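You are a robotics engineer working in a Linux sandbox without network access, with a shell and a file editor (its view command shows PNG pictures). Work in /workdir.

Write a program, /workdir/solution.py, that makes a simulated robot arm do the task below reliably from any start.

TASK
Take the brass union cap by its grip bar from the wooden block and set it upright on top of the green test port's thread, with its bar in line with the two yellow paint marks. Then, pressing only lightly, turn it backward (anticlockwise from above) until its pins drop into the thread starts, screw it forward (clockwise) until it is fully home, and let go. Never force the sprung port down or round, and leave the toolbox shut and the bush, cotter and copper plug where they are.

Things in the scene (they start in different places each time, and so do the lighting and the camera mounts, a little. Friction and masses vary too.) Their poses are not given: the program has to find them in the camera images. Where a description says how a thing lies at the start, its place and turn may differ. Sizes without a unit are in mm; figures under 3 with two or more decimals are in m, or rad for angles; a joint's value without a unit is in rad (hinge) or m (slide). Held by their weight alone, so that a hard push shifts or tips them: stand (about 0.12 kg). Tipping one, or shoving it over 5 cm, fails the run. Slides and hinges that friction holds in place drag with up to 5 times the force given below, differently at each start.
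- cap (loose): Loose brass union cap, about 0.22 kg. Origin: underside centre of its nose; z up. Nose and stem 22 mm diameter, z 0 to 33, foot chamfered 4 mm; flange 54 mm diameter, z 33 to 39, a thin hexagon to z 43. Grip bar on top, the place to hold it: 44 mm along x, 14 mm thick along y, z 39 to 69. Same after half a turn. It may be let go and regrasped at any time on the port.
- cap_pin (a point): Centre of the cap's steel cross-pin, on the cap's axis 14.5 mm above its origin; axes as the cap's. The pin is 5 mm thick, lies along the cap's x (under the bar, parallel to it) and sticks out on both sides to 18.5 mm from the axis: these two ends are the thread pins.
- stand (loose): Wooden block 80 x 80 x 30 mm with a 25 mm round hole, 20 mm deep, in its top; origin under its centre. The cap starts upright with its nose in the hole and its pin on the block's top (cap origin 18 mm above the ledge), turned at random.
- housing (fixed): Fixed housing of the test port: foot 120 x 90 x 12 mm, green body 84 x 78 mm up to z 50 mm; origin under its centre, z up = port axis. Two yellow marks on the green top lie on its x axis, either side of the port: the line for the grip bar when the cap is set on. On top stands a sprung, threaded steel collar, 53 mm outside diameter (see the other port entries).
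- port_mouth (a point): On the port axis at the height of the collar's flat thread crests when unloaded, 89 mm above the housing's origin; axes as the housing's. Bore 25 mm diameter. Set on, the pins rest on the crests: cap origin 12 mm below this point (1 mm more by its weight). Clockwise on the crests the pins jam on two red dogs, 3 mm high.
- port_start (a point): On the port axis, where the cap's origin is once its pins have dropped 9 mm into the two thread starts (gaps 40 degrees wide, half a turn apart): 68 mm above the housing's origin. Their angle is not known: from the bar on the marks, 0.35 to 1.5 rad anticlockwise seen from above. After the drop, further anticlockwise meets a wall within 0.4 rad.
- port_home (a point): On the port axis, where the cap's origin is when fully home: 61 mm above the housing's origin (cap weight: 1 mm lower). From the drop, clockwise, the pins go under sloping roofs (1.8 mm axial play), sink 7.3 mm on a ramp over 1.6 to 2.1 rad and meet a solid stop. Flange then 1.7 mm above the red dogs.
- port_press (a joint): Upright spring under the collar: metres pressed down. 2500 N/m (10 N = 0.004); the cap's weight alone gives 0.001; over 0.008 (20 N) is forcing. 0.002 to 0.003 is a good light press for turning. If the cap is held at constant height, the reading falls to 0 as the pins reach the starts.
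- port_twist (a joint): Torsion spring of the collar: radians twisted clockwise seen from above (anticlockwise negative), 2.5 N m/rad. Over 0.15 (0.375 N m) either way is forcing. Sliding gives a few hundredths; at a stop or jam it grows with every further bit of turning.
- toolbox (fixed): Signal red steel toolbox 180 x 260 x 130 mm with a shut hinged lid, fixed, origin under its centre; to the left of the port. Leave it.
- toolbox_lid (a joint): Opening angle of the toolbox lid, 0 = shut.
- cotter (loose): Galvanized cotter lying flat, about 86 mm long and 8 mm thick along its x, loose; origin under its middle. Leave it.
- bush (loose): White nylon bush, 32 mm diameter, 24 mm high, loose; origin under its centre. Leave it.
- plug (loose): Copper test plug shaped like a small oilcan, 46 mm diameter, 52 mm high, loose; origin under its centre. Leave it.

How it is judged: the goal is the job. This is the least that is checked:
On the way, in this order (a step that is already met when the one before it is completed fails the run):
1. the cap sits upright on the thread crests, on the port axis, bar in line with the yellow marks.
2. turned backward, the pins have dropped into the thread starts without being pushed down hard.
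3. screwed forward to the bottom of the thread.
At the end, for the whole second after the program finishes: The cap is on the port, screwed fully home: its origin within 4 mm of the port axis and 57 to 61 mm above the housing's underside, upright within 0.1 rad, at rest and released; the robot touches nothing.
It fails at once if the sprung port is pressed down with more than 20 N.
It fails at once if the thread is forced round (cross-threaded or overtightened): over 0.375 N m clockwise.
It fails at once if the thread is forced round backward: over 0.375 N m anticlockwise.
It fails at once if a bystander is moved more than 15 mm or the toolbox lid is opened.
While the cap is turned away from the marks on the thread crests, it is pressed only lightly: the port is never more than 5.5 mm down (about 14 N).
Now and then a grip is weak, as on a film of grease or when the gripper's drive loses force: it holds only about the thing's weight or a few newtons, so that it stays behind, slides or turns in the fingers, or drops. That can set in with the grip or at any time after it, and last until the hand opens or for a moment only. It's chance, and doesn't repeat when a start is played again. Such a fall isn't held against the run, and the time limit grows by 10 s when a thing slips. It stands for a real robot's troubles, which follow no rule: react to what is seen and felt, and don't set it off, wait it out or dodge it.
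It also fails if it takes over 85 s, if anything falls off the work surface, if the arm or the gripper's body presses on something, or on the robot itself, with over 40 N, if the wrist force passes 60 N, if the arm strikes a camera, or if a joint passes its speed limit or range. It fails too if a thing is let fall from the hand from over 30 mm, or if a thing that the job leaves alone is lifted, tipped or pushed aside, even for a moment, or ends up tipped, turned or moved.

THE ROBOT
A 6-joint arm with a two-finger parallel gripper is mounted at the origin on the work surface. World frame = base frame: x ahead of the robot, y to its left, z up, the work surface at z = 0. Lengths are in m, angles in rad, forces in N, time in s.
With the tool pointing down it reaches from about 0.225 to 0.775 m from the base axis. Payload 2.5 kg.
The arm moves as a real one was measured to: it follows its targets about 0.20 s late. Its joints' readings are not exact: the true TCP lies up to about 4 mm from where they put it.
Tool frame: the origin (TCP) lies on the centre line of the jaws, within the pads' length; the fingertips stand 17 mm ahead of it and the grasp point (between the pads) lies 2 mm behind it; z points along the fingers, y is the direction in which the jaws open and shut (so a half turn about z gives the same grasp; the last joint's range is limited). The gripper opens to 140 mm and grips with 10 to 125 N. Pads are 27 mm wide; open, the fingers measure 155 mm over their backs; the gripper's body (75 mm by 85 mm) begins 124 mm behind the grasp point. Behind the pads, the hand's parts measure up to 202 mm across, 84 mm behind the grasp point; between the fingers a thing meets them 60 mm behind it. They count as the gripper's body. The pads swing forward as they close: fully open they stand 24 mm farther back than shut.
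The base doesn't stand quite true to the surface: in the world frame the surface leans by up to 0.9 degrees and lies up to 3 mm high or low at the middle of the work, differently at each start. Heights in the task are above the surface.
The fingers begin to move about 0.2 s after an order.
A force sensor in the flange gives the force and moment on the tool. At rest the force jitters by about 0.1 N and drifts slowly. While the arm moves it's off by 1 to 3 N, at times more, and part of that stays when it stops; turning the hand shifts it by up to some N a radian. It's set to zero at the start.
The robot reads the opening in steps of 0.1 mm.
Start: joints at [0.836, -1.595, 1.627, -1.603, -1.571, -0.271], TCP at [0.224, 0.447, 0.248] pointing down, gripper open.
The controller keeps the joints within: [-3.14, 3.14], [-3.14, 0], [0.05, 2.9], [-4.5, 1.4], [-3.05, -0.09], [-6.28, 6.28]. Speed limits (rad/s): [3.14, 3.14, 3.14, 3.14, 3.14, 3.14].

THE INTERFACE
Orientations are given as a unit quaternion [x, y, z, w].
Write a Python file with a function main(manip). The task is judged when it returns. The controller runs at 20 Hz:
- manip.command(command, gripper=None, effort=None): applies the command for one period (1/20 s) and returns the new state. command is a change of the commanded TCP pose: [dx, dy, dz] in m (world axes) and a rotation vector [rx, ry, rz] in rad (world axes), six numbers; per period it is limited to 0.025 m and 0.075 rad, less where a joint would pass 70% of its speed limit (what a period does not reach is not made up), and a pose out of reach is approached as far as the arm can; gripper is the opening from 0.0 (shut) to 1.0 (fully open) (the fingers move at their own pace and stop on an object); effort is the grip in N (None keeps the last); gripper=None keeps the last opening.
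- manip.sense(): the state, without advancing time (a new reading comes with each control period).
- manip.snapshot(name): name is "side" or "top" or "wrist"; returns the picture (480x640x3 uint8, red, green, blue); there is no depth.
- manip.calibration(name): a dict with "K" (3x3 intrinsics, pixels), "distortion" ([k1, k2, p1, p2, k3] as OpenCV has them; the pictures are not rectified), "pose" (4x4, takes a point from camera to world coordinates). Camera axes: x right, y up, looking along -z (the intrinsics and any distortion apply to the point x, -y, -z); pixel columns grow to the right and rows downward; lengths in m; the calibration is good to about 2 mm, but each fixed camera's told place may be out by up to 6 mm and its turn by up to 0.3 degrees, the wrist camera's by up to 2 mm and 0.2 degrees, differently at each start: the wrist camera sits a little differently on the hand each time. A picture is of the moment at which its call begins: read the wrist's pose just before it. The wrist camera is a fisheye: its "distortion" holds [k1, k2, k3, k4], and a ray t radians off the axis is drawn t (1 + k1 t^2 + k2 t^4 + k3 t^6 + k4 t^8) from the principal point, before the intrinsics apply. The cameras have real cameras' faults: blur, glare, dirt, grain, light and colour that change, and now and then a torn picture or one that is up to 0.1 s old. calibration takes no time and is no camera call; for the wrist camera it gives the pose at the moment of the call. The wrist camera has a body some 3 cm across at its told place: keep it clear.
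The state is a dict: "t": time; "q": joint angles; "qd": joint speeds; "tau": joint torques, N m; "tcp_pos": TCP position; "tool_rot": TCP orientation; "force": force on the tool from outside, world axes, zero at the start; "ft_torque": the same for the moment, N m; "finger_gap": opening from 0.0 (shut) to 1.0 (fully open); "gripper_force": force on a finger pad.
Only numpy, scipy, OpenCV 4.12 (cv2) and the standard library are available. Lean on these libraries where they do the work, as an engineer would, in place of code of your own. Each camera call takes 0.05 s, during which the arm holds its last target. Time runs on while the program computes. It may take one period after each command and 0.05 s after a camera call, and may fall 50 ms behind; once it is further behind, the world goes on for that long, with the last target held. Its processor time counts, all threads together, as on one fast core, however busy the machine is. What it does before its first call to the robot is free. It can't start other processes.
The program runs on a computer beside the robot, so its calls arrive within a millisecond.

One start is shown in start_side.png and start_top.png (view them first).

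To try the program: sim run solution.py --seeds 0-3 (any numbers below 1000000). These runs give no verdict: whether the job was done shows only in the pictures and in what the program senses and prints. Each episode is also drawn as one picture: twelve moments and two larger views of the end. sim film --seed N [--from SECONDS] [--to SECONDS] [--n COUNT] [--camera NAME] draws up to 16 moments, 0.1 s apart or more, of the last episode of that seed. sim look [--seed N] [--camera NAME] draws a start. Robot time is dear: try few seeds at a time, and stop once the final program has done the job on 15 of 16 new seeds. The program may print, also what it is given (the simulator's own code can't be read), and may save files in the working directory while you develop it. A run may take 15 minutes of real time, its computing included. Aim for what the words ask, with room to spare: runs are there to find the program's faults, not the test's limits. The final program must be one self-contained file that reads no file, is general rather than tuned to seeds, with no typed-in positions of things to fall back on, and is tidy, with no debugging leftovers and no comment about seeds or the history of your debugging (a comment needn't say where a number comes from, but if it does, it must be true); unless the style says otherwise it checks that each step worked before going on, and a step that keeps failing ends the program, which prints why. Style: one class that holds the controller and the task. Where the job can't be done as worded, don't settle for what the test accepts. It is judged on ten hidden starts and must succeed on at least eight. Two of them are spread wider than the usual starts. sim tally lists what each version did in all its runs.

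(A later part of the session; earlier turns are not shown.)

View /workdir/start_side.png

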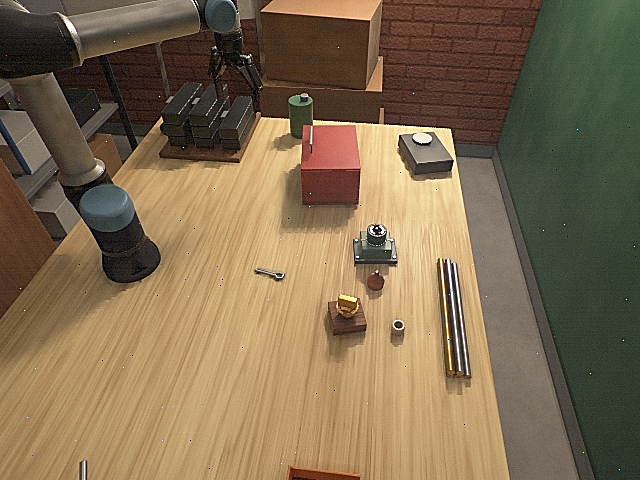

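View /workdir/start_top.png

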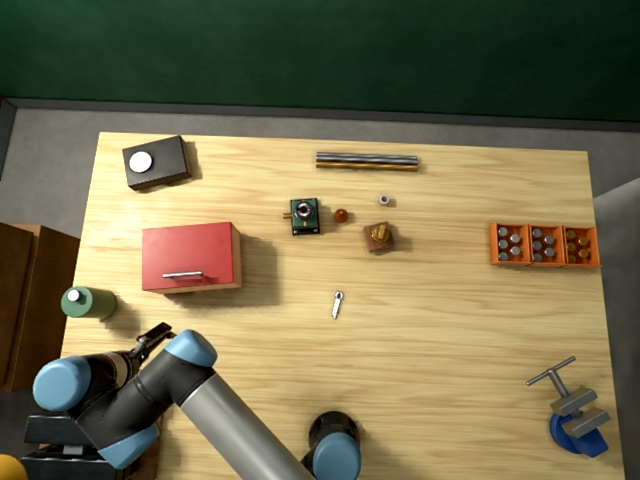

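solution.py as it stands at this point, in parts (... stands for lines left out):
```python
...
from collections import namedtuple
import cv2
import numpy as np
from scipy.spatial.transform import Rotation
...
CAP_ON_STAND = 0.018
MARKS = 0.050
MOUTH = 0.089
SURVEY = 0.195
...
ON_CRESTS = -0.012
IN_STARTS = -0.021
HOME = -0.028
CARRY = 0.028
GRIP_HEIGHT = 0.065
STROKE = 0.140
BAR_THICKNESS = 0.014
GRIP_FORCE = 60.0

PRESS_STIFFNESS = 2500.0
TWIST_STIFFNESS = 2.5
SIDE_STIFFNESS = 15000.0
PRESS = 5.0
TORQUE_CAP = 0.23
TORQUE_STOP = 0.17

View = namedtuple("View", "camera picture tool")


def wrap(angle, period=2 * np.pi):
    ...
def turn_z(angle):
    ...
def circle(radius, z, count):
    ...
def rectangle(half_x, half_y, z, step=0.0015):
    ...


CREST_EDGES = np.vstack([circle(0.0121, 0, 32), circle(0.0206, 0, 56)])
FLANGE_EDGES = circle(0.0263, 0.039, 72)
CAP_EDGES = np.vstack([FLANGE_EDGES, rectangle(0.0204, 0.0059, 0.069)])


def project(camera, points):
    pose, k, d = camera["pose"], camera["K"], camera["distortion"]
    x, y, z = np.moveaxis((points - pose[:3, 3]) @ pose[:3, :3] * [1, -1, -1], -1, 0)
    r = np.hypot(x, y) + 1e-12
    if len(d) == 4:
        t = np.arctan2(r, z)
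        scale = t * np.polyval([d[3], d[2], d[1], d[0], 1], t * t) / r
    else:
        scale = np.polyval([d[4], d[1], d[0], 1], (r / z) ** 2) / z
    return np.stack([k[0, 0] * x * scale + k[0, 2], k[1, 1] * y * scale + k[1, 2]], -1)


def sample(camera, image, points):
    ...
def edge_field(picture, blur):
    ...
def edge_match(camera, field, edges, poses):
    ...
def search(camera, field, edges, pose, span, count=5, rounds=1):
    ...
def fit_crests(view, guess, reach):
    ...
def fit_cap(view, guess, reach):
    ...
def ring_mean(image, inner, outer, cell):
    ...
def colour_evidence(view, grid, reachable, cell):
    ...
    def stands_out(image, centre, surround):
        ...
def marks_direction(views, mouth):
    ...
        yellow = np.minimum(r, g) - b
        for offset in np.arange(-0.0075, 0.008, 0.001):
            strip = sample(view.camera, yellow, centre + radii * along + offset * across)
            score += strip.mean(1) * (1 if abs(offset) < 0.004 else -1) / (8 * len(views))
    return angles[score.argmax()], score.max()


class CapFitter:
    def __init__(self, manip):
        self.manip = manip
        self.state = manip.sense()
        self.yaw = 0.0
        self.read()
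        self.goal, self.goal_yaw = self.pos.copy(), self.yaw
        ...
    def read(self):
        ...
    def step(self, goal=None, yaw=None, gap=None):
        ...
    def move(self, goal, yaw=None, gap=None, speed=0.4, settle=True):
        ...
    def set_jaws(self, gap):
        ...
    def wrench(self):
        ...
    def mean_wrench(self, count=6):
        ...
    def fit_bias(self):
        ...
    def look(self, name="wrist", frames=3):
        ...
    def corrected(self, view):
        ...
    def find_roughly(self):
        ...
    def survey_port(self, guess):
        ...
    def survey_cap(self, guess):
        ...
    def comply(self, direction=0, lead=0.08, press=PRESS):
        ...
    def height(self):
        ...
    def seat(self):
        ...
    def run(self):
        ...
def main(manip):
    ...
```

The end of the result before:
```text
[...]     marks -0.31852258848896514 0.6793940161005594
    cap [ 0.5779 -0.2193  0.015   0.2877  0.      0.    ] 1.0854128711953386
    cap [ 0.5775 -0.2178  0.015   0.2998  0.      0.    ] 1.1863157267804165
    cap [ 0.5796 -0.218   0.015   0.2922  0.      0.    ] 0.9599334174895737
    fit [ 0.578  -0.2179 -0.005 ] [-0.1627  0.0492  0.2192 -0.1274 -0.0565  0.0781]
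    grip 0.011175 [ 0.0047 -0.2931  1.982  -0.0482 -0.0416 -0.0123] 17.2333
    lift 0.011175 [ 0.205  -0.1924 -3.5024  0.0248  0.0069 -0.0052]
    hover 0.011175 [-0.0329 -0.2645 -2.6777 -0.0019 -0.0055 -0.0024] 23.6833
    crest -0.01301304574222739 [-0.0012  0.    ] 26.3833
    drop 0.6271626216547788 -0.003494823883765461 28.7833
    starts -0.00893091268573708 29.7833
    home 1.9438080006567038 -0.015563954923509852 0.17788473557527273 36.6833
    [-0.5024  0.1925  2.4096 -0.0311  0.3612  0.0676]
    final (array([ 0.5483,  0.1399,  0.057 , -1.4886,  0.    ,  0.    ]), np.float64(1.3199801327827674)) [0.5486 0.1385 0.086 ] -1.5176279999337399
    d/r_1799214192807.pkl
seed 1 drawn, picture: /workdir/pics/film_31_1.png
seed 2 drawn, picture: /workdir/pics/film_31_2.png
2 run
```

```bash
cd /workdir; cat > pl.py <<'E'
import sys,pickle,numpy as np,cv2
def plot(f,t0=0,t1=200,out='m.png'):
    L,D,S=pickle.load(open(f,'rb'));L=L[(L[:,0]>t0)&(L[:,0]<t1)];t=L[:,0];m=S['mouth']
    P=[('xy mm',[(L[:,1]-m[0])*1e3,(L[:,2]-m[1])*1e3],(-5,5)),('z',[(L[:,3]-m[2]-.065)*1e3,(L[:,7]-m[2]-.065)*1e3],(-40,10)),('yaw',[L[:,4]-S['marks'],L[:,8]-S['marks']],(-2.5,2.5)),('F',[L[:,9],L[:,10],L[:,11]],(-10,10)),('Tz',[L[:,14]],(-.4,.4)),('Txy',[L[:,12],L[:,13]],(-1.5,1.5)),('gap,gf/4',[L[:,15]*1e3,L[:,16]/4],(0,30))]
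    W,H=1500,170;I=[]
    for n,ys,(a,b) in P:
        im=np.full((H,W,3),255,'u1')
        for k in range(int(t[0])+1,int(t[-1])+1):
            x=int((k-t[0])/(t[-1]-t[0])*W);cv2.line(im,(x,0),(x,H),(225,)*3);cv2.putText(im,str(k),(x,H-3),0,.35,(0,0,0))
        for v in np.linspace(a,b,11):
            y=int((b-v)/(b-a)*H);cv2.line(im,(0,y),(W,y),(225,)*3);cv2.putText(im,'%.2f'%v,(0,y),0,.3,(0,0,0))
        for y,c in zip(ys,[(0,0,255),(0,160,0),(255,0,0)]):
            cv2.polylines(im,[np.c_[(t-t[0])/(t[-1]-t[0])*W,np.clip((b-y)/(b-a),-1,2)*H].astype(np.int32)],False,c,1,cv2.LINE_AA)
        cv2.putText(im,n,(50,14),0,.5,(0,0,0));im[-1]=0;I.append(im)
    cv2.imwrite(out,np.vstack(I))
def pics(f,i0,out='n.png'):
    L,D,S=pickle.load(open(f,'rb'));I=[]
    for d in D[i0:]:
        a=cv2.resize(d[2][190:390,175:375],None,fx=2,fy=2,interpolation=cv2.INTER_CUBIC);a=(255*np.clip(a/np.percentile(a,99.5),0,1)**.7).astype('u1');cv2.putText(a,'%.1f'%d[0],(5,20),0,.6,(255,0,255),2);I.append(a)
    I+=[I[0]*0]*(-len(I)%4);cv2.imwrite(out,np.vstack([np.hstack(I[i:i+4]) for i in range(0,len(I),4)])[...,::-1])
if __name__=='__main__':
    plot(sys.argv[1],float(sys.argv[2]),float(sys.argv[3]));pics(sys.argv[1],int(sys.argv[4]))
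E
python3 pl.py d/r_1799214192807.pkl 14 42 8
```

View /workdir/m.png

View /workdir/n.png

View /workdir/pics/film_31_2.png

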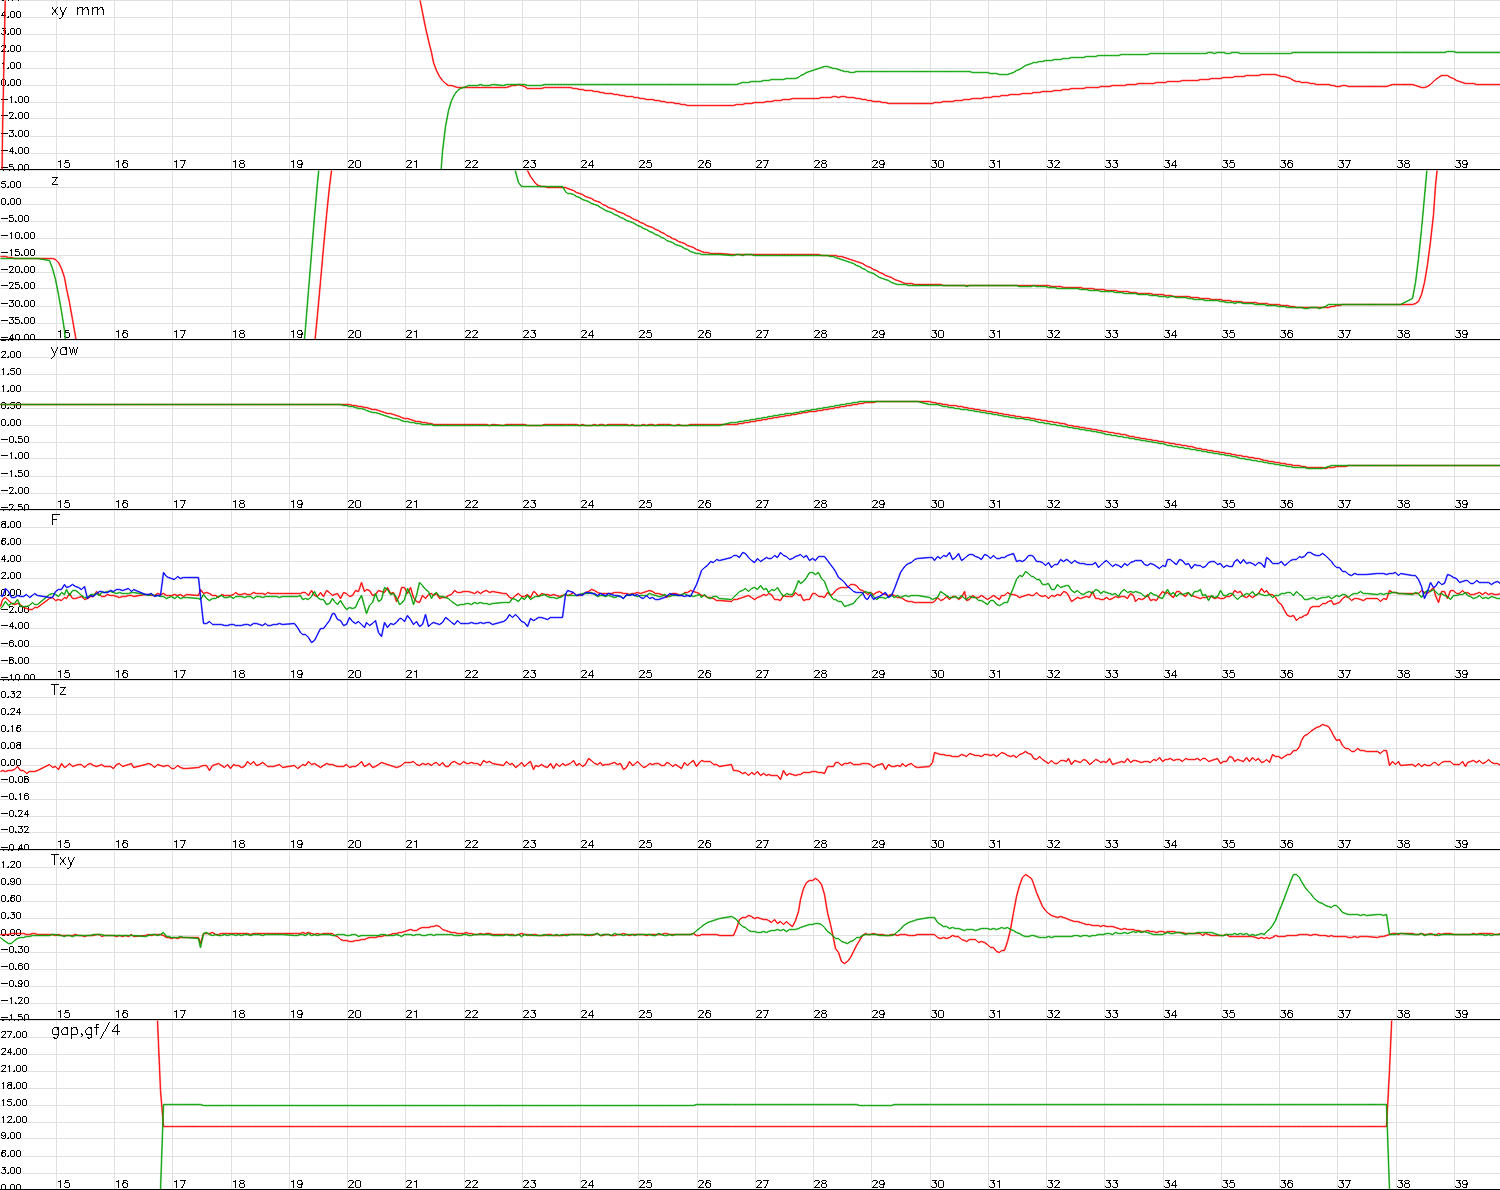

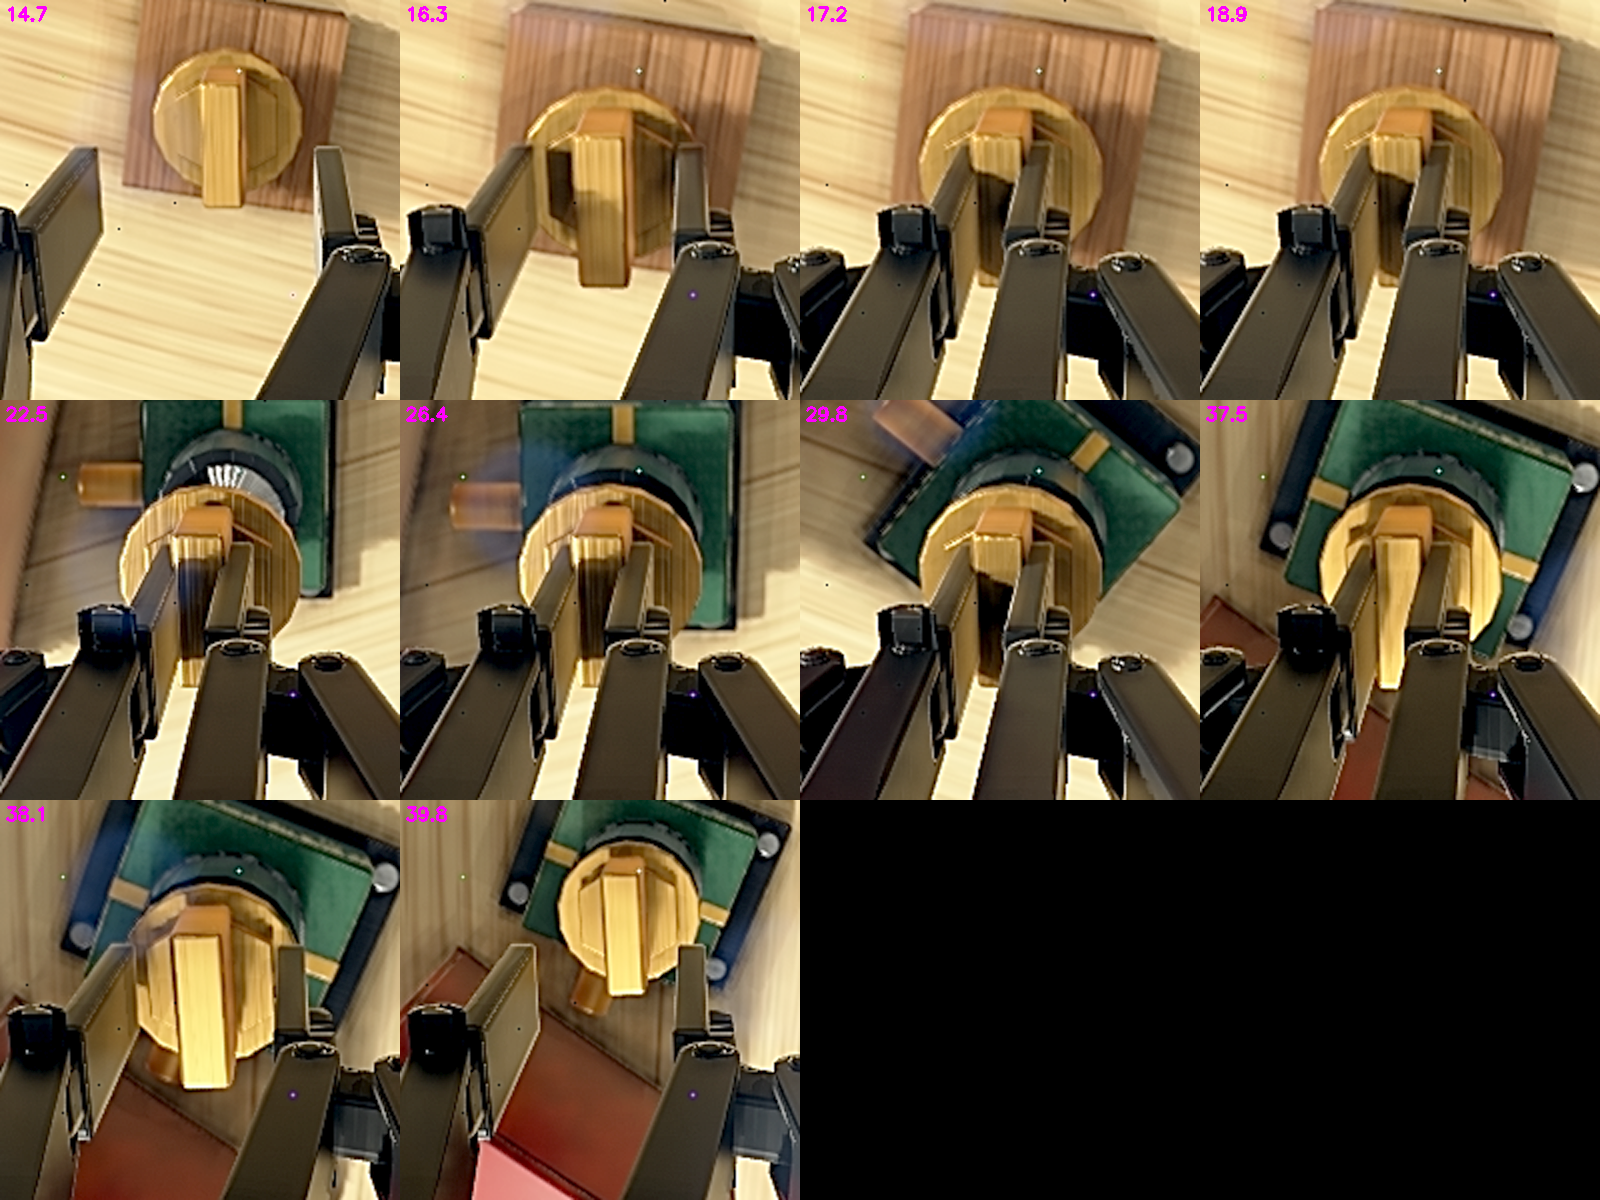

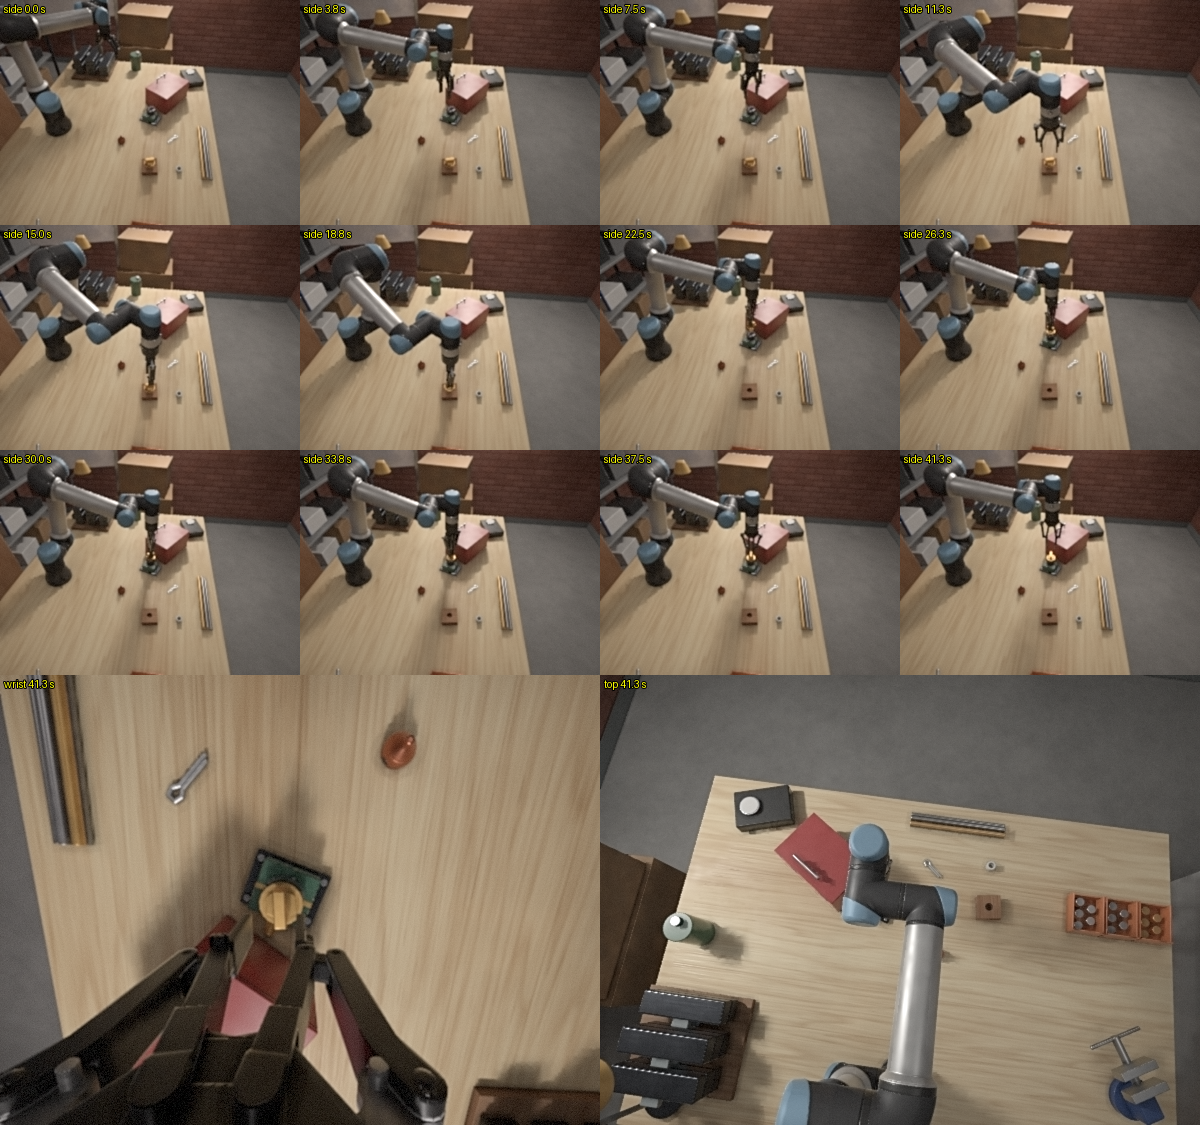

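```bash
cd /workdir; cat > t1.py <<'E'
from solution import *
import pickle,glob,time
np.set_printoptions(precision=3,suppress=True,linewidth=220)
cell=0.004
x, y = np.meshgrid(np.arange(0.15, 0.9, cell), np.arange(-0.8, 0.8, cell))
grid = np.dstack([x, y, 0 * x + MARKS]);reachable = (np.hypot(x, y) < 0.79) & (x > 0.225)
FOOT=np.vstack([rectangle(.06,.045,.012,.008),circle(0.0206,.089,16),circle(0.0121,.089,12)])
BLOCK=np.vstack([rectangle(.04,.04,.03,.008),circle(0.027,.057,20)])
S=[]
for f in sorted(glob.glob('d/s_*')):
    D=pickle.load(open(f,'rb'));S.append([View(*D[n],None) for n in('top','side')])
for f in sorted(glob.glob('d/[ab]_*')):
    D=pickle.load(open(f,'rb'))[0];S.append([View(d[1],d[2],None) for d in D[:2]])
for f in sorted(glob.glob('d/r_*')):
    D=pickle.load(open(f,'rb'))[1];S.append([View(d[1],d[2],None) for d in D[:2]])
for V in S:
    t0=time.time()
    top,side=[colour_evidence(v,grid,reachable,cell) for v in V];F=edge_field(V[0].picture,0.8);o=[]
    for m,E in zip((top+.02)*(side+.06)*reachable,(FOOT,BLOCK)):
        C=[]
        for k in range(3):
            i=m.argmax();p=grid.reshape(-1,3)[i];v=m.flat[i];m[np.hypot(x-p[0],y-p[1])<0.08]=0
            q,s=search(V[0].camera,F,E,np.r_[p[:2],0,0,0,0],[.028,.028,0,1.57,0,0],[15,15,1,15,1,1])
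            q,s=search(V[0].camera,F,E,q,[.003,.003,0,.12,0,0],rounds=1)
            C.append((v,s,q[:2]-p[:2],q[:2]))
        o.append(' '.join(f'{v:.3f}/{s:.2f}' for v,s,_,_ in C)+f' {C[0][3]} {C[0][2]}')
    print(*o,round(time.time()-t0,2),sep=' | ')
L,D,S=pickle.load(open('d/r_1799214192807.pkl','rb'))
HELD=CAP_EDGES[np.r_[FLANGE_EDGES[:,0]>-0.004,(np.abs(CAP_EDGES[72:,0])>0.014)]]
for t,c,im,tool,pos,gap in D[9:-1]:
    t0=time.time()
    T=np.eye(4);T[:3,:3]=tool@np.diag([1,-1,-1]);T[:3,3]=pos;c=dict(c,pose=np.linalg.inv(T)@c['pose'])
    E=HELD-[0,0,.058,0,0,0];F=edge_field(im,1.)
    p,s=search(c,edge_field(im,1.5),E,np.r_[0,0,-.013,0,0,0],[.006,0,.014,0,.2,0],[11,1,15,1,9,1])
    p,s=search(c,F,E,p,[.0012,.0012,.003,0,.05,0],rounds=3)
    print(t,p*[1e3,1e3,1e3,1,1,1],s,time.time()-t0)
E
python3 t1.py
```

```text
0.032/0.36 0.020/0.89 0.011/0.47 [0.337 0.739] [-0.014  0.031] | 0.102/0.84 0.015/0.66 0.005/0.24 [ 0.513 -0.353] [-0.001  0.007] | 0.24
0.126/1.39 0.045/0.53 0.022/0.60 [0.552 0.142] [0.001 0.014] | 0.156/0.77 0.057/0.91 0.022/0.51 [ 0.584 -0.213] [0.001 0.007] | 0.23
0.090/1.31 0.014/0.58 0.007/0.40 [0.657 0.118] [0.003 0.006] | 0.169/0.80 0.006/0.87 0.004/0.44 [ 0.537 -0.232] [0.003 0.004] | 0.22
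0.035/1.25 0.007/0.56 0.004/0.50 [ 0.656 -0.022] [0.001 0.002] | 0.170/0.70 0.143/0.84 0.034/0.53 [ 0.553 -0.277] [-0.005  0.003] | 0.23
0.211/1.23 0.017/0.48 0.011/0.33 [ 0.649 -0.038] [-0.001  0.002] | 0.177/0.69 0.034/0.41 0.027/0.54 [ 0.513 -0.299] [ 0.003 -0.003] | 0.23
0.044/1.33 0.014/0.59 0.009/0.48 [0.566 0.211] [0.    0.003] | 0.195/0.93 0.052/0.95 0.015/0.47 [ 0.47  -0.273] [0.    0.003] | 0.23
0.073/1.23 0.010/0.52 0.006/0.35 [0.532 0.151] [-0.003  0.022] | 0.151/0.54 0.044/0.89 0.017/0.48 [ 0.59  -0.312] [0.    0.004] | 0.24
0.088/1.31 0.010/0.57 0.003/0.35 [ 0.666 -0.036] [0.008 0.008] | 0.135/0.91 0.008/0.89 0.007/0.44 [ 0.401 -0.244] [0.003 0.004] | 0.24
0.103/1.26 0.022/0.64 0.016/0.60 [0.586 0.072] [0.    0.008] | 0.060/0.75 0.018/1.05 0.012/0.56 [ 0.544 -0.091] [0.001 0.001] | 0.25
0.024/0.95 0.008/0.46 0.004/0.28 [0.49  0.183] [-0.004  0.011] | 0.054/0.66 0.003/0.48 0.003/0.20 [ 0.453 -0.272] [-0.006  0.   ] | 0.25
0.178/1.39 0.044/0.44 0.015/0.51 [0.477 0.062] [-0.002  0.01 ] | 0.155/0.91 0.020/0.70 0.016/0.63 [ 0.48  -0.152] [0.006 0.004] | 0.24
0.161/1.22 0.032/0.31 0.019/0.55 [0.656 0.123] [0.009 0.01 ] | 0.128/0.70 0.013/0.38 0.010/0.35 [ 0.685 -0.126] [0.007 0.01 ] | 0.26
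0.090/1.32 0.019/0.40 0.018/0.56 [0.629 0.024] [0.007 0.012] | 0.060/0.74 0.007/0.53 0.006/0.86 [ 0.597 -0.147] [0.003 0.005] | 0.27
0.157/1.30 0.065/0.37 0.018/0.51 [0.67  0.084] [0.    0.008] | 0.160/0.74 0.019/0.75 0.014/0.55 [ 0.477 -0.177] [0.003 0.007] | 0.25
0.183/1.24 0.027/0.46 0.016/0.53 [ 0.526 -0.029] [-0.004  0.002] | 0.069/0.77 0.032/0.70 0.008/0.38 [ 0.572 -0.16 ] [-0.003  0.016] | 0.25
0.099/1.40 0.012/0.54 0.010/0.29 [ 0.593 -0.04 ] [-0.005  0.004] | 0.133/0.78 0.022/0.76 0.016/0.68 [ 0.57 -0.26] [-0.004  0.004] | 0.27
0.128/1.43 0.009/0.54 0.005/0.36 [0.472 0.004] [-0.003  0.004] | 0.095/0.84 0.015/0.60 0.010/0.49 [ 0.438 -0.19 ] [ 0.    -0.003] | 0.25
0.094/1.34 0.011/0.60 0.007/0.51 [0.446 0.032] [0.    0.008] | 0.136/0.80 0.028/0.80 0.015/0.59 [ 0.585 -0.185] [-0.001  0.011] | 0.26
0.132/1.41 0.050/0.63 0.021/0.49 [0.506 0.11 ] [0.    0.006] | 0.164/0.72 0.020/0.61 0.016/0.40 [ 0.606 -0.284] [0. 0.] | 0.27
0.079/1.37 0.010/0.57 0.006/0.50 [0.626 0.216] [0.008 0.02 ] | 0.129/0.72 0.018/0.69 0.009/0.87 [ 0.618 -0.247] [0.004 0.005] | 0.26
0.126/1.39 0.045/0.53 0.022/0.60 [0.552 0.142] [0.001 0.014] | 0.156/0.77 0.057/0.91 0.022/0.51 [ 0.584 -0.213] [0.001 0.007] | 0.24
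0.064/1.33 0.010/0.59 0.007/0.42 [0.542 0.128] [0.    0.008] | 0.164/0.85 0.049/0.86 0.012/0.84 [ 0.48  -0.174] [-0.003  0.002] | 0.26
0.032/0.36 0.020/0.89 0.011/0.47 [0.337 0.739] [-0.014  0.031] | 0.102/0.84 0.015/0.66 0.005/0.24 [ 0.513 -0.353] [-0.001  0.007] | 0.27
0.044/1.33 0.014/0.59 0.009/0.48 [0.566 0.211] [0.    0.003] | 0.195/0.93 0.052/0.95 0.015/0.47 [ 0.47  -0.273] [0.    0.003] | 0.26
0.073/1.23 0.010/0.52 0.006/0.35 [0.532 0.151] [-0.003  0.022] | 0.151/0.54 0.044/0.89 0.017/0.48 [ 0.59  -0.312] [0.    0.004] | 0.26
0.032/0.36 0.020/0.89 0.011/0.47 [0.337 0.739] [-0.014  0.031] | 0.102/0.84 0.015/0.66 0.005/0.24 [ 0.513 -0.353] [-0.001  0.007] | 0.25
0.211/1.23 0.017/0.48 0.011/0.33 [ 0.649 -0.038] [-0.001  0.002] | 0.177/0.69 0.034/0.41 0.027/0.54 [ 0.513 -0.299] [ 0.003 -0.003] | 0.25
0.024/0.95 0.008/0.46 0.004/0.28 [0.49  0.183] [-0.004  0.011] | 0.054/0.66 0.003/0.48 0.003/0.20 [ 0.453 -0.272] [-0.006  0.   ] | 0.24
0.088/1.31 0.010/0.57 0.003/0.35 [ 0.666 -0.036] [0.008 0.008] | 0.135/0.91 0.008/0.89 0.007/0.44 [ 0.401 -0.244] [0.003 0.004] | 0.25
0.123/1.40 0.035/0.51 0.022/0.60 [0.552 0.142] [0.001 0.01 ] | 0.155/0.80 0.055/0.92 0.019/0.51 [ 0.584 -0.213] [0.001 0.007] | 0.25
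0.032/0.36 0.020/0.89 0.011/0.47 [0.337 0.739] [-0.014  0.031] | 0.103/0.84 0.015/0.66 0.005/0.24 [ 0.513 -0.353] [-0.001  0.007] | 0.25
16.3333 [ 1.8   -0.121 -2.871  0.    -0.005  0.   ] 0.9810550788224848 0.03383684158325195
17.2333 [ 2.462 -0.27  -1.65   0.     0.005  0.   ] 0.7546818888070779 0.0353856086730957
18.8833 [ 2.852 -0.451 -1.046  0.    -0.006  0.   ] 0.7140451284714455 0.0362703800201416
22.4833 [ 2.07   0.    -2.5    0.    -0.006  0.   ] 0.9739954027593964 0.03631877899169922
26.3833 [ 0.209 -0.208 -5.458  0.    -0.211  0.   ] 0.9593657085970876 0.03673744201660156
29.7833 [ 3.149 -0.478 -0.757  0.    -0.019  0.   ] 1.193514934356098 0.03539872169494629
37.4833 [ 1.052 -0.121 -8.242  0.    -0.05   0.   ] 1.168465592771497 0.035912275314331055
38.0833 [ 2.94  -1.321 -0.954  0.    -0.035  0.   ] 1.3866081146412619 0.035199880599975586
```

```bash
cd /workdir; cp solution.py v1.py; python3 - <<'E'
s=open('solution.py').read()
head=s[:s.index('class CapFitter')]
head=head.replace('PRESS = 5.0','PRESS = 6.0').replace('SIDE_STIFFNESS = 15000.0','SIDE_GAIN = 0.00004\nSENSOR_LEVER = 0.37')
head=head.replace('''def project(''','''HELD_EDGES = FLANGE_EDGES[FLANGE_EDGES[:, 0] > -0.004]
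HOUSING_EDGES = np.vstack([rectangle(0.06, 0.045, 0.012, 0.008), circle(0.0206, MOUTH, 16), circle(0.0121, MOUTH, 12)])


def project(''',1).replace('0.069)])\n\n\nHELD','0.069)])\nHELD')
body='''def peaks(evidence, grid, count=3):
    evidence, found = evidence.copy(), []
    for _ in range(count):
        best = np.unravel_index(evidence.argmax(), evidence.shape)
        found.append((evidence[best], grid[best][:2]))
        evidence[np.linalg.norm(grid - grid[best], axis=2) < 0.08] = 0
    return found


def triangulate(views, points, feature_height=0.0, with_camera=False):
    size = 5 if with_camera else 3
    rows, values = [np.diag([0, 0, 0.03, 0.1, 0.1][:size])], [np.zeros(size)]
    for view, point in zip(views, points):
        ray = point + [0, 0, feature_height] - view.camera["pose"][:3, 3]
        rows.append(np.c_[np.eye(2), -ray[:2] / ray[2], -view.tool[:2, :2]][:, :size])
        values.append(point[:2])
    rows, values = np.vstack(rows), np.concatenate(values)
    fit = np.linalg.lstsq(rows, values, rcond=None)[0]
    return fit[:3] + [0, 0, points[0][2]], fit[3:], np.abs(rows @ fit - values)[size:].max()


class CapFitter:
    def __init__(self, manip):
        self.manip = manip
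        self.state = manip.sense()
        self.yaw = 0.0
        self.read()
        self.goal, self.goal_yaw = self.pos.copy(), self.yaw
        self.camera_arm = (manip.calibration("wrist")["pose"][:3, 3] - self.pos) @ turn_z(self.yaw) * [1, 1, 0]
        self.camera_shift = np.zeros(3)
        self.free_readings = []
        self.bias = np.zeros((3, 6))
        self.mouth = self.marks = self.held = self.grip_gap = None
        self.slid = 0.0

    def say(self, *words):
        print(f"{self.state['t']:5.1f} s:", *words)

    def read(self):
        self.pos = np.array(self.state["tcp_pos"])
        self.tool = Rotation.from_quat(self.state["tool_rot"]).as_matrix()
        self.yaw += wrap(np.arctan2(self.tool[1, 0], self.tool[0, 0]) - self.yaw)
        self.raw = np.r_[self.state["force"], self.state["ft_torque"]]
        self.gap = self.state["finger_gap"] * STROKE

    def step(self, goal=None, yaw=None, gap=None):
        shift = np.zeros(3) if goal is None else goal - self.goal
        turn = 0.0 if yaw is None else yaw - self.goal_yaw
        shift *= min(1, 0.024 / (np.linalg.norm(shift) + 1e-12))
        turn = np.clip(turn, -0.074, 0.074)
        self.goal, self.goal_yaw = self.goal + shift, self.goal_yaw + turn
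        self.state = self.manip.command(np.r_[shift, 0, 0, turn], None if gap is None else gap / STROKE, GRIP_FORCE)
        self.read()
        if self.free_readings is not None:
            self.free_readings.append(np.r_[self.yaw, self.raw])

    def move(self, goal, yaw=None, gap=None, speed=0.4, accel=1.5, settle=True):
        start, start_yaw = self.goal, self.goal_yaw
        goal, yaw = np.array(goal), start_yaw if yaw is None else yaw
        distance = np.linalg.norm(goal - start)
        duration = max(1.5 * distance / speed, np.sqrt(6 * distance / accel), 1.5 * abs(yaw - start_yaw) / 1.4, 0.1)
        for u in np.linspace(0, 1, int(np.ceil(duration * 20)) + 1)[1:]:
            u = u * u * (3 - 2 * u)
            self.step(start + u * (goal - start), start_yaw + u * (yaw - start_yaw), gap)
        for _ in range(12 if settle else 0):
            self.step()
            if np.linalg.norm(self.pos - goal) < 0.0003 and abs(self.yaw - yaw) < 0.0015:
                break

    def set_jaws(self, gap):
        gaps = []
        for _ in range(50):
            self.step(gap=gap)
            gaps.append(self.gap)
            if len(gaps) > 7 and np.ptp(gaps[-3:]) < 0.00025:
                break

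    def wrench(self):
        return self.raw - np.array([1, np.cos(self.yaw), np.sin(self.yaw)]) @ self.bias

    def mean_wrench(self, count=5):
        readings = []
        for _ in range(count):
            self.step()
            readings.append(self.wrench())
        return np.mean(readings, 0)

    def fit_bias(self):
        data = np.array(self.free_readings)
        basis = np.c_[np.ones(len(data)), np.cos(data[:, 0]), np.sin(data[:, 0])]
        self.bias = np.linalg.lstsq(basis, data[:, 1:], rcond=None)[0]
        self.free_readings = None

    def look(self, name="wrist"):
        pictures = [self.manip.snapshot(name)]
        camera = self.manip.calibration(name)
        pictures += [self.manip.snapshot(name) for _ in range(2)]
        a, b, c = pictures
        view = View(camera, np.maximum(np.minimum(a, b), np.minimum(np.maximum(a, b), c)), self.tool)
        return self.corrected(view) if name == "wrist" else view

    def corrected(self, view):
        pose = np.array(view.camera["pose"])
        pose[:3, 3] += view.tool @ self.camera_shift
        return view._replace(camera={**view.camera, "pose": pose})

    def find_roughly(self):
        cell = 0.004
        x, y = np.meshgrid(np.arange(0.15, 0.9, cell), np.arange(-0.8, 0.8, cell))
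        grid = np.dstack([x, y, 0 * x + MARKS])
        reachable = (np.hypot(x, y) < 0.79) & (x > 0.225)
        views = [self.look("top"), self.look("side")]
        top, side = (colour_evidence(view, grid, reachable, cell) for view in views)
        port_map, cap_map = (top + 0.02) * (side + 0.06) * reachable
        field, ports = edge_field(views[0].picture, 0.8), []
        for colour, place in peaks(port_map, grid, 4):
            pose, _ = search(views[0].camera, field, HOUSING_EDGES, np.r_[place, 0, 0, 0, 0],
                             [0.028, 0.028, 0, np.pi / 2, 0, 0], 15)
            pose, outline = search(views[0].camera, field, HOUSING_EDGES, pose, [0.003, 0.003, 0, 0.12, 0, 0])
            ports.append((colour * outline ** 3, pose[:2]))
        ports = [place for _, place in sorted(ports, key=lambda port: -port[0])]
        nearness = np.exp(-(np.linalg.norm(grid[..., :2] - ports[0], axis=2) / 0.7) ** 2)
        return ports, [place for _, place in peaks(cap_map * nearness, grid)]

    def survey_port(self, guess):
        views, points = [], []
        centre = np.r_[guess, MOUTH]
        for yaw, back in ((np.pi / 2, 0), (0, 1), (0, 0), (-np.pi / 2, 0)):
            self.move(np.r_[centre[:2], SURVEY] - back * self.camera_arm, yaw, gap=0.07)
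            views.append(self.look())
            centre, score = fit_crests(views[-1], centre, 0.008 if points else 0.04)
            if score < 0.55:
                self.say(f"no thread crests here (match {score:.2f})")
                return False
            points.append(centre)
        self.mouth, shift, error = triangulate(views, points, with_camera=True)
        views = [view._replace(camera=view.camera) for view in views]
        self.camera_shift = np.r_[shift, 0]
        self.marks, contrast = marks_direction([self.corrected(view) for view in views], self.mouth)
        self.say("port", self.mouth, shift, f"marks {self.marks:.3f} contrast {contrast:.2f} err {error*1e3:.2f} score {score:.2f}")
        return error < 0.001 and contrast > 0.12

    def locate_cap(self, guess, height, reach=0.008, yaw=None):
        views, poses, scores = [], [], []
        centre, look_yaw = guess, self.goal_yaw
        for back in (0, 1.1, 0) if yaw is None else (1.1, 0):
            self.move(np.r_[centre[:2], height] - back * turn_z(look_yaw) @ self.camera_arm, look_yaw, gap=0.06)
            views.append(self.look())
            pose, score = fit_cap(views[-1], centre, 0.008 if poses else reach)
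            poses.append(pose)
            scores.append(score)
            centre = pose[:3]
            if score < 0.45:
                self.say(f"no cap here (match {score:.2f})")
                return None
            near = self.marks if yaw is None else yaw
            look_yaw = near + wrap(pose[3] - near, np.pi)
        place, _, error = triangulate(views, [pose[:3] for pose in poses], 0.06)
        turns = [wrap(pose[3] - look_yaw, np.pi) for pose in poses]
        self.say("cap", place, look_yaw + np.mean(turns), f"err {error*1e3:.2f} turns {np.ptp(turns):.3f}", np.array(scores))
        if error > 0.0012 or np.ptp(turns) > 0.15:
            return None
        return place, look_yaw + np.mean(turns)

    def grip(self, place, yaw):
        self.move(place + [0, 0, GRIP_HEIGHT], yaw, gap=0.035, speed=0.15)
        self.set_jaws(0)
        self.grip_gap, self.slid = self.gap, 0.0
        view = self.look()
        pose, score = search(view.camera, edge_field(view.picture, 1.0), HELD_EDGES, np.r_[place, self.yaw, 0, 0],
                         [0.0012, 0.0012, 0, 0, 0, 0], rounds=3)
        self.held = (pose[:3] - self.pos) @ turn_z(self.yaw)
        self.say("grip", self.gap, self.state["gripper_force"], self.held, score)
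        return 0.007 < self.gap < BAR_THICKNESS + 0.002 and self.grip_firm()

    def grip_firm(self):
        return abs(self.gap - self.grip_gap) < 0.001 and self.state["gripper_force"] > 0.5 * GRIP_FORCE

    def measure_slide(self):
        view = self.look()
        field = edge_field(view.picture, 1.0)
        pose = np.r_[self.pos + turn_z(self.yaw) @ self.held, self.yaw, 0, 0]
        found, score = search(view.camera, field, HELD_EDGES, pose - [0, 0, 0.007, 0, 0, 0], [0, 0, 0.016, 0, 0, 0], 129)
        self.slid = found[2] - pose[2]
        self.say(f"slide {self.slid*1e3:.1f} score {score:.2f} gap {self.gap*1e3:.1f} gf {self.state['gripper_force']:.0f}", self.wrench()[:3])
        return self.slid

    def grip_kept(self):
        return abs(self.measure_slide()) < 0.003 and self.grip_firm()

    def comply(self, direction=0, dead_band=0.5):
        wrench = self.wrench()
        side = np.array([-wrench[4], wrench[3]]) / SENSOR_LEVER
        side *= max(0, 1 - dead_band / (np.linalg.norm(side) + 1e-9))
        goal = self.goal + np.r_[np.clip(side * SIDE_GAIN, -0.0003, 0.0003), 0]
        goal[2] += 0.6 * (self.pos[2] + (wrench[2] - PRESS) / PRESS_STIFFNESS - goal[2])
        torque = -direction * wrench[5]
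        lead = min(0.08, (TORQUE_CAP - torque) / TWIST_STIFFNESS)
        self.step(goal, self.yaw + direction * lead if direction else None)
        return wrench[2], torque

    def height(self):
        return self.pos[2] - GRIP_HEIGHT + self.slid - self.mouth[2] + self.wrench()[2] / PRESS_STIFFNESS

    def seat(self, lowest, dead_band=2.5):
        forces, heights = [], []
        for _ in range(120):
            forces.append(self.comply(0, dead_band)[0])
            heights.append(self.pos[2])
            if len(forces) > 5 and np.mean(forces[-4:]) > 0.6 * PRESS and heights[-5] - heights[-1] < 0.0003:
                return True
            if self.height() < lowest:
                break
        return False

    def turn(self, direction, limit, lowest=-np.inf):
        torques = [0.0]
        for _ in range(300):
            torques.append(self.comply(direction, 2.5)[1])
            if np.mean(torques[-2:]) > TORQUE_STOP:
                self.move(self.goal, self.yaw - direction * 0.8 * torques[-1] / TWIST_STIFFNESS, settle=False)
                return "stop"
            if not self.grip_firm():
                self.step(yaw=self.yaw)
                return "slip"
            if self.height() < lowest:
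                return "drop"
            if direction * (self.yaw - limit) > 0:
                break
        return "nothing"

    def let_go(self, height):
        self.move(self.goal + [0, 0, np.clip(self.wrench()[2] - 2.2, 0, 6) / PRESS_STIFFNESS], settle=False)
        self.set_jaws(0.035)
        self.move(np.r_[self.goal[:2], height], speed=0.2, settle=False)

    def cap_on_port(self, level):
        for _ in range(3):
            cap = self.locate_cap(self.mouth + [0, 0, level], SURVEY, yaw=self.goal_yaw)
            if cap and np.linalg.norm(cap[0][:2] - self.mouth[:2]) < 0.005:
                return cap
        raise RuntimeError("the cap is not to be seen on the port")

    def regrip(self):
        self.say("the grip slipped: taking hold again")
        level = np.clip(self.height(), HOME, ON_CRESTS)
        for _ in range(3):
            self.let_go(SURVEY)
            if self.grip(*self.cap_on_port(level)):
                return
        raise RuntimeError("cannot get a firm grip on the port")

    def take_cap(self, guesses):
        level = self.mouth[2] - MOUTH + CAP_ON_STAND
        guesses, height = [guesses[0]] + guesses, 0.15
        for _ in range(6):
            cap = self.locate_cap(np.r_[guesses[0], level], height, 0.035)
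            if cap is None:
                guesses = guesses[1:] + guesses[:1]
                self.move(np.r_[self.goal[:2], SURVEY], settle=False)
                continue
            guesses = [cap[0][:2]] * 2
            if self.free_readings is not None:
                self.fit_bias()
            if self.grip(*cap):
                self.move(self.goal + [0, 0, 0.008], accel=0.5)
                if self.grip_kept():
                    return
                self.move(self.goal - [0, 0, np.clip(0.007 + self.slid, 0, 0.007)])
            self.say("the cap did not come along: taking hold again")
            self.set_jaws(0.035)
            self.move(np.r_[self.goal[:2], height], speed=0.2, settle=False)
        raise RuntimeError("cannot take the cap from its block")

    def set_on(self):
        carry = self.mouth[2] + CARRY + GRIP_HEIGHT
        self.move(np.r_[self.goal[:2], carry], accel=1.0, settle=False)
        self.move(np.r_[self.mouth[:2], carry], self.marks, accel=1.0)
        kept = self.grip_kept()
        if self.gap < 0.005:
            raise RuntimeError("the cap fell")
        for offset in (0, 0.005, -0.005, 0.01, -0.01):
            above = self.mouth + [0, 0, GRIP_HEIGHT + 0.006 - min(self.slid, 0)]
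            self.move(above + turn_z(self.marks) @ [offset, 0, 0], accel=0.7)
            self.bias[0] += self.mean_wrench()
            self.seat(ON_CRESTS - 0.008, 0.4)
            kept = self.grip_kept()
            self.say("set on", self.height(), self.pos[:2] - self.mouth[:2])
            if self.height() < ON_CRESTS / 2:
                if not kept:
                    self.regrip()
                return
            self.move(np.r_[self.goal[:2], above[2]], settle=False)
        raise RuntimeError("the nose does not go into the bore")

    def turn_back(self):
        for _ in range(4):
            self.seat(IN_STARTS - 0.008)
            before = self.height()
            event = self.turn(+1, self.marks + 2.0, before - 0.004)
            if event != "slip":
                self.seat(IN_STARTS - 0.008)
            kept = self.grip_kept()
            level = self.height()
            self.say("back", event, self.yaw - self.marks, level, before - level)
            if not kept:
                self.regrip()
            elif level < (ON_CRESTS + IN_STARTS) / 2 or before - level > 0.007:
                return
        raise RuntimeError("the pins do not drop into the thread starts")

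    def screw_home(self):
        start = self.yaw
        for _ in range(4):
            self.seat(HOME - 0.008)
            event = self.turn(-1, start - 3.0)
            self.say("fwd", event, start - self.yaw, self.height())
            if event == "stop":
                self.grip_kept()
                self.let_go(SURVEY)
                place, yaw = self.cap_on_port(HOME)
                self.say("final", place - self.mouth, start - yaw)
                if place[2] - self.mouth[2] < HOME + 0.003 and start - yaw > 1.3:
                    return
                self.grip(place, yaw)
            else:
                self.measure_slide()
                self.regrip()
        raise RuntimeError("the cap does not screw home")

    def run(self):
        ports, caps = self.find_roughly()
        if not any(self.survey_port(guess) for guess in ports[:1] + ports[:2]):
            raise RuntimeError("cannot find the port")
        self.take_cap(caps)
        self.set_on()
        self.turn_back()
        self.screw_home()
        self.say("DONE")


def main(manip):
    try:
        CapFitter(manip).run()
    except RuntimeError as reason:
        print("Stopped:", reason)
'''
open('solution.py','w').write(head+body)
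E
cat solution.py harness.txt > dev.py; sim run dev.py --seeds 1,3,4,5 | grep -v drawn
```

```text
seed 1: ran (47.6 s, 0.35 s of it while the program computed)
  peaks (forces smoothed over 0.04 s; joint_speed as a share of its limit): {'wrist_N': 3.35, 'joint_speed': 0.45}
  printed:
      8.8 s: port [0.6376 0.1542 0.0845] [0.0008 0.0018] marks 0.358 contrast 0.65 err 0.16 score 1.23
     14.9 s: cap [ 0.515  -0.3639  0.013 ] -0.07645481633974488 err 0.20 turns 0.017 [0.9388 1.0734 0.9342]
     16.7 s: grip 0.011323999999999999 59.7692084312439 [ 0.0008  0.0004 -0.0652] 1.212749767668835
     17.8 s: slide -2.5 score 1.12 gap 10.9 gf 64 [-0.0207  0.0288 -3.1712]
     21.3 s: slide -6.0 score 1.18 gap 10.9 gf 64 [ 0.1959 -0.6779 -2.5876]
     25.4 s: slide -5.8 score 1.42 gap 10.9 gf 65 [-1.0413  0.1312  5.2708]
     25.4 s: set on -0.017684068267518525 [-0.0001  0.    ]
     25.4 s: the grip slipped: taking hold again
     29.0 s: cap [0.6375 0.154  0.069 ] 0.3460592653589792 err 0.05 turns 0.000 [1.2105 1.1273]
     30.7 s: grip 0.011323999999999999 60.2681028842926 [ 0.0014 -0.0004 -0.0651] 1.4561575334085546
     35.6 s: slide 0.3 score 1.35 gap 11.3 gf 61 [-1.9021 -0.5939  5.1448]
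     35.6 s: back drop 0.9983515039443787 -0.02298082217353237 0.008663464355641148
     42.4 s: fwd stop 1.9154400982895239 -0.029722305711222925
     42.4 s: slide 1.0 score 1.25 gap 11.3 gf 61 [-0.6589 -0.1557  5.2394]
     46.1 s: cap [0.6381 0.1537 0.0541] -0.45841639803846895 err 0.14 turns 0.018 [1.1463 0.9815]
     46.1 s: final [ 0.0006 -0.0006 -0.0304] 1.8145603986416852
     46.1 s: DONE
    d/r_1799214467896.pkl
seed 3: ran (45.85 s, 0.2 s of it while the program computed)
  peaks (forces smoothed over 0.04 s; joint_speed as a share of its limit): {'wrist_N': 4.21, 'joint_speed': 0.47}
  printed:
      8.6 s: port [0.5429 0.13   0.0845] [-0.0002  0.0005] marks 0.061 contrast 0.70 err 0.10 score 1.47
     14.8 s: cap [ 0.478  -0.1726  0.01  ] 0.7677014967307816 err 0.18 turns 0.016 [1.0659 1.2096 1.0939]
     16.6 s: grip 0.011175 60.21031737327576 [ 0.0009  0.0001 -0.0652] 1.2325008400412274
     17.4 s: slide 0.3 score 1.12 gap 11.2 gf 60 [ 0.2238  0.1169 -2.2383]
     20.3 s: slide -3.8 score 1.30 gap 11.2 gf 60 [-0.3731 -0.569  -1.9693]
     24.5 s: slide -6.7 score 1.29 gap 11.2 gf 60 [-1.0617  0.4607  5.2092]
     24.5 s: set on -0.02011861468552955 [-0.  0.]
     24.5 s: the grip slipped: taking hold again
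     28.1 s: cap [0.5429 0.1307 0.0689] 0.06258981633974481 err 0.17 turns 0.012 [1.2518 1.0027]
     29.8 s: grip 0.011175 60.52142143249512 [ 0.0015 -0.0009 -0.0651] 1.3441295728824636
     34.0 s: slide 2.3 score 1.47 gap 11.2 gf 61 [-1.1804  0.2076  4.9074]
     34.0 s: back drop 0.7624494948169873 -0.02163921805479631 0.0069000573810174375
     40.7 s: fwd stop 1.9260003043672191 -0.028007014086179307
     40.7 s: slide 0.5 score 1.25 gap 11.2 gf 61 [-0.0585 -0.2654  5.3834]
     44.4 s: cap [0.5443 0.1303 0.056 ] -1.0100176124166826 err 0.09 turns 0.022 [1.0801 1.1108]
     44.4 s: final [ 0.0013  0.0003 -0.0286] 1.8335536310534715
     44.4 s: DONE
    d/r_1799214458723.pkl
seed 4: ran (34.38 s, 0.28 s of it while the program computed)
  peaks (forces smoothed over 0.04 s; joint_speed as a share of its limit): {'wrist_N': 3.13, 'joint_speed': 0.44}
  printed:
      9.3 s: port [ 0.6608 -0.0259  0.0859] [-0.0004  0.0005] marks -0.332 contrast 0.70 err 0.21 score 1.49
     14.5 s: cap [ 0.558  -0.2799  0.0152] -0.12416636056624138 err 0.20 turns 0.016 [1.017  1.2967 1.1609]
     16.3 s: grip 0.011472999999999999 59.39976453781128 [ 0.0002  0.0002 -0.0652] 0.9859612718680528
     17.4 s: slide 0.0 score 0.94 gap 11.5 gf 59 [-0.3472 -0.0531 -2.4967]
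     20.2 s: slide -5.3 score 1.33 gap 11.5 gf 59 [ 0.029  -0.3836 -2.2227]
     24.4 s: slide -7.8 score 1.23 gap 11.5 gf 59 [-0.8561 -0.1606  5.114 ]
     24.4 s: set on -0.021023689253952167 [-0.0001  0.    ]
     24.4 s: the grip slipped: taking hold again
     27.9 s: cap [ 0.6622 -0.0218  0.0637] -0.18661944901923455 err 0.30 turns 0.303 [0.9113 0.7998]
     30.4 s: cap [ 0.6622 -0.0218  0.0641] -0.19602444901923444 err 0.35 turns 0.294 [0.8925 0.7804]
     32.9 s: cap [ 0.6623 -0.0218  0.0646] -0.22934194901923444 err 0.37 turns 0.231 [0.8948 0.7625]
    Stopped: the cap is not to be seen on the port
    d/r_1799214452970.pkl
seed 5: ran (34.83 s, 0.23 s of it while the program computed)
  peaks (forces smoothed over 0.04 s; joint_speed as a share of its limit): {'wrist_N': 3.39, 'joint_speed': 0.45}
  printed:
      8.9 s: port [0.6586 0.1168 0.085 ] [-0.0017 -0.0003] marks -0.179 contrast 1.05 err 0.23 score 1.22
     14.6 s: cap [ 0.536  -0.2361  0.0085] 0.05284660544658161 err 0.27 turns 0.036 [0.9054 1.1874 1.055 ]
     16.4 s: grip 0.011175 60.16452670097351 [ 0.0008  0.0006 -0.0652] 1.3217238125841244
     17.4 s: slide 0.3 score 1.22 gap 11.2 gf 60 [-0.0297  0.0754 -2.5844]
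     20.5 s: slide -4.3 score 1.11 gap 11.2 gf 60 [-0.1705 -0.4661 -2.0444]
     24.6 s: slide -4.5 score 1.25 gap 11.2 gf 60 [-1.7161 -0.1342  5.1084]
     24.6 s: set on -0.01762292299245137 [-0.0001  0.    ]
     24.6 s: the grip slipped: taking hold again
     28.2 s: cap [0.6576 0.1099 0.0728] -0.18830713267948967 err 0.61 turns 0.018 [0.9359 0.5937]
     30.8 s: cap [0.6575 0.1099 0.0727] -0.18807963267948974 err 0.62 turns 0.018 [0.9434 0.597 ]
     33.4 s: cap [0.6575 0.1099 0.0727] -0.18807963267948974 err 0.62 turns 0.018 [0.9397 0.5992]
    Stopped: the cap is not to be seen on the port
    d/r_1799214451977.pkl
4 run
```

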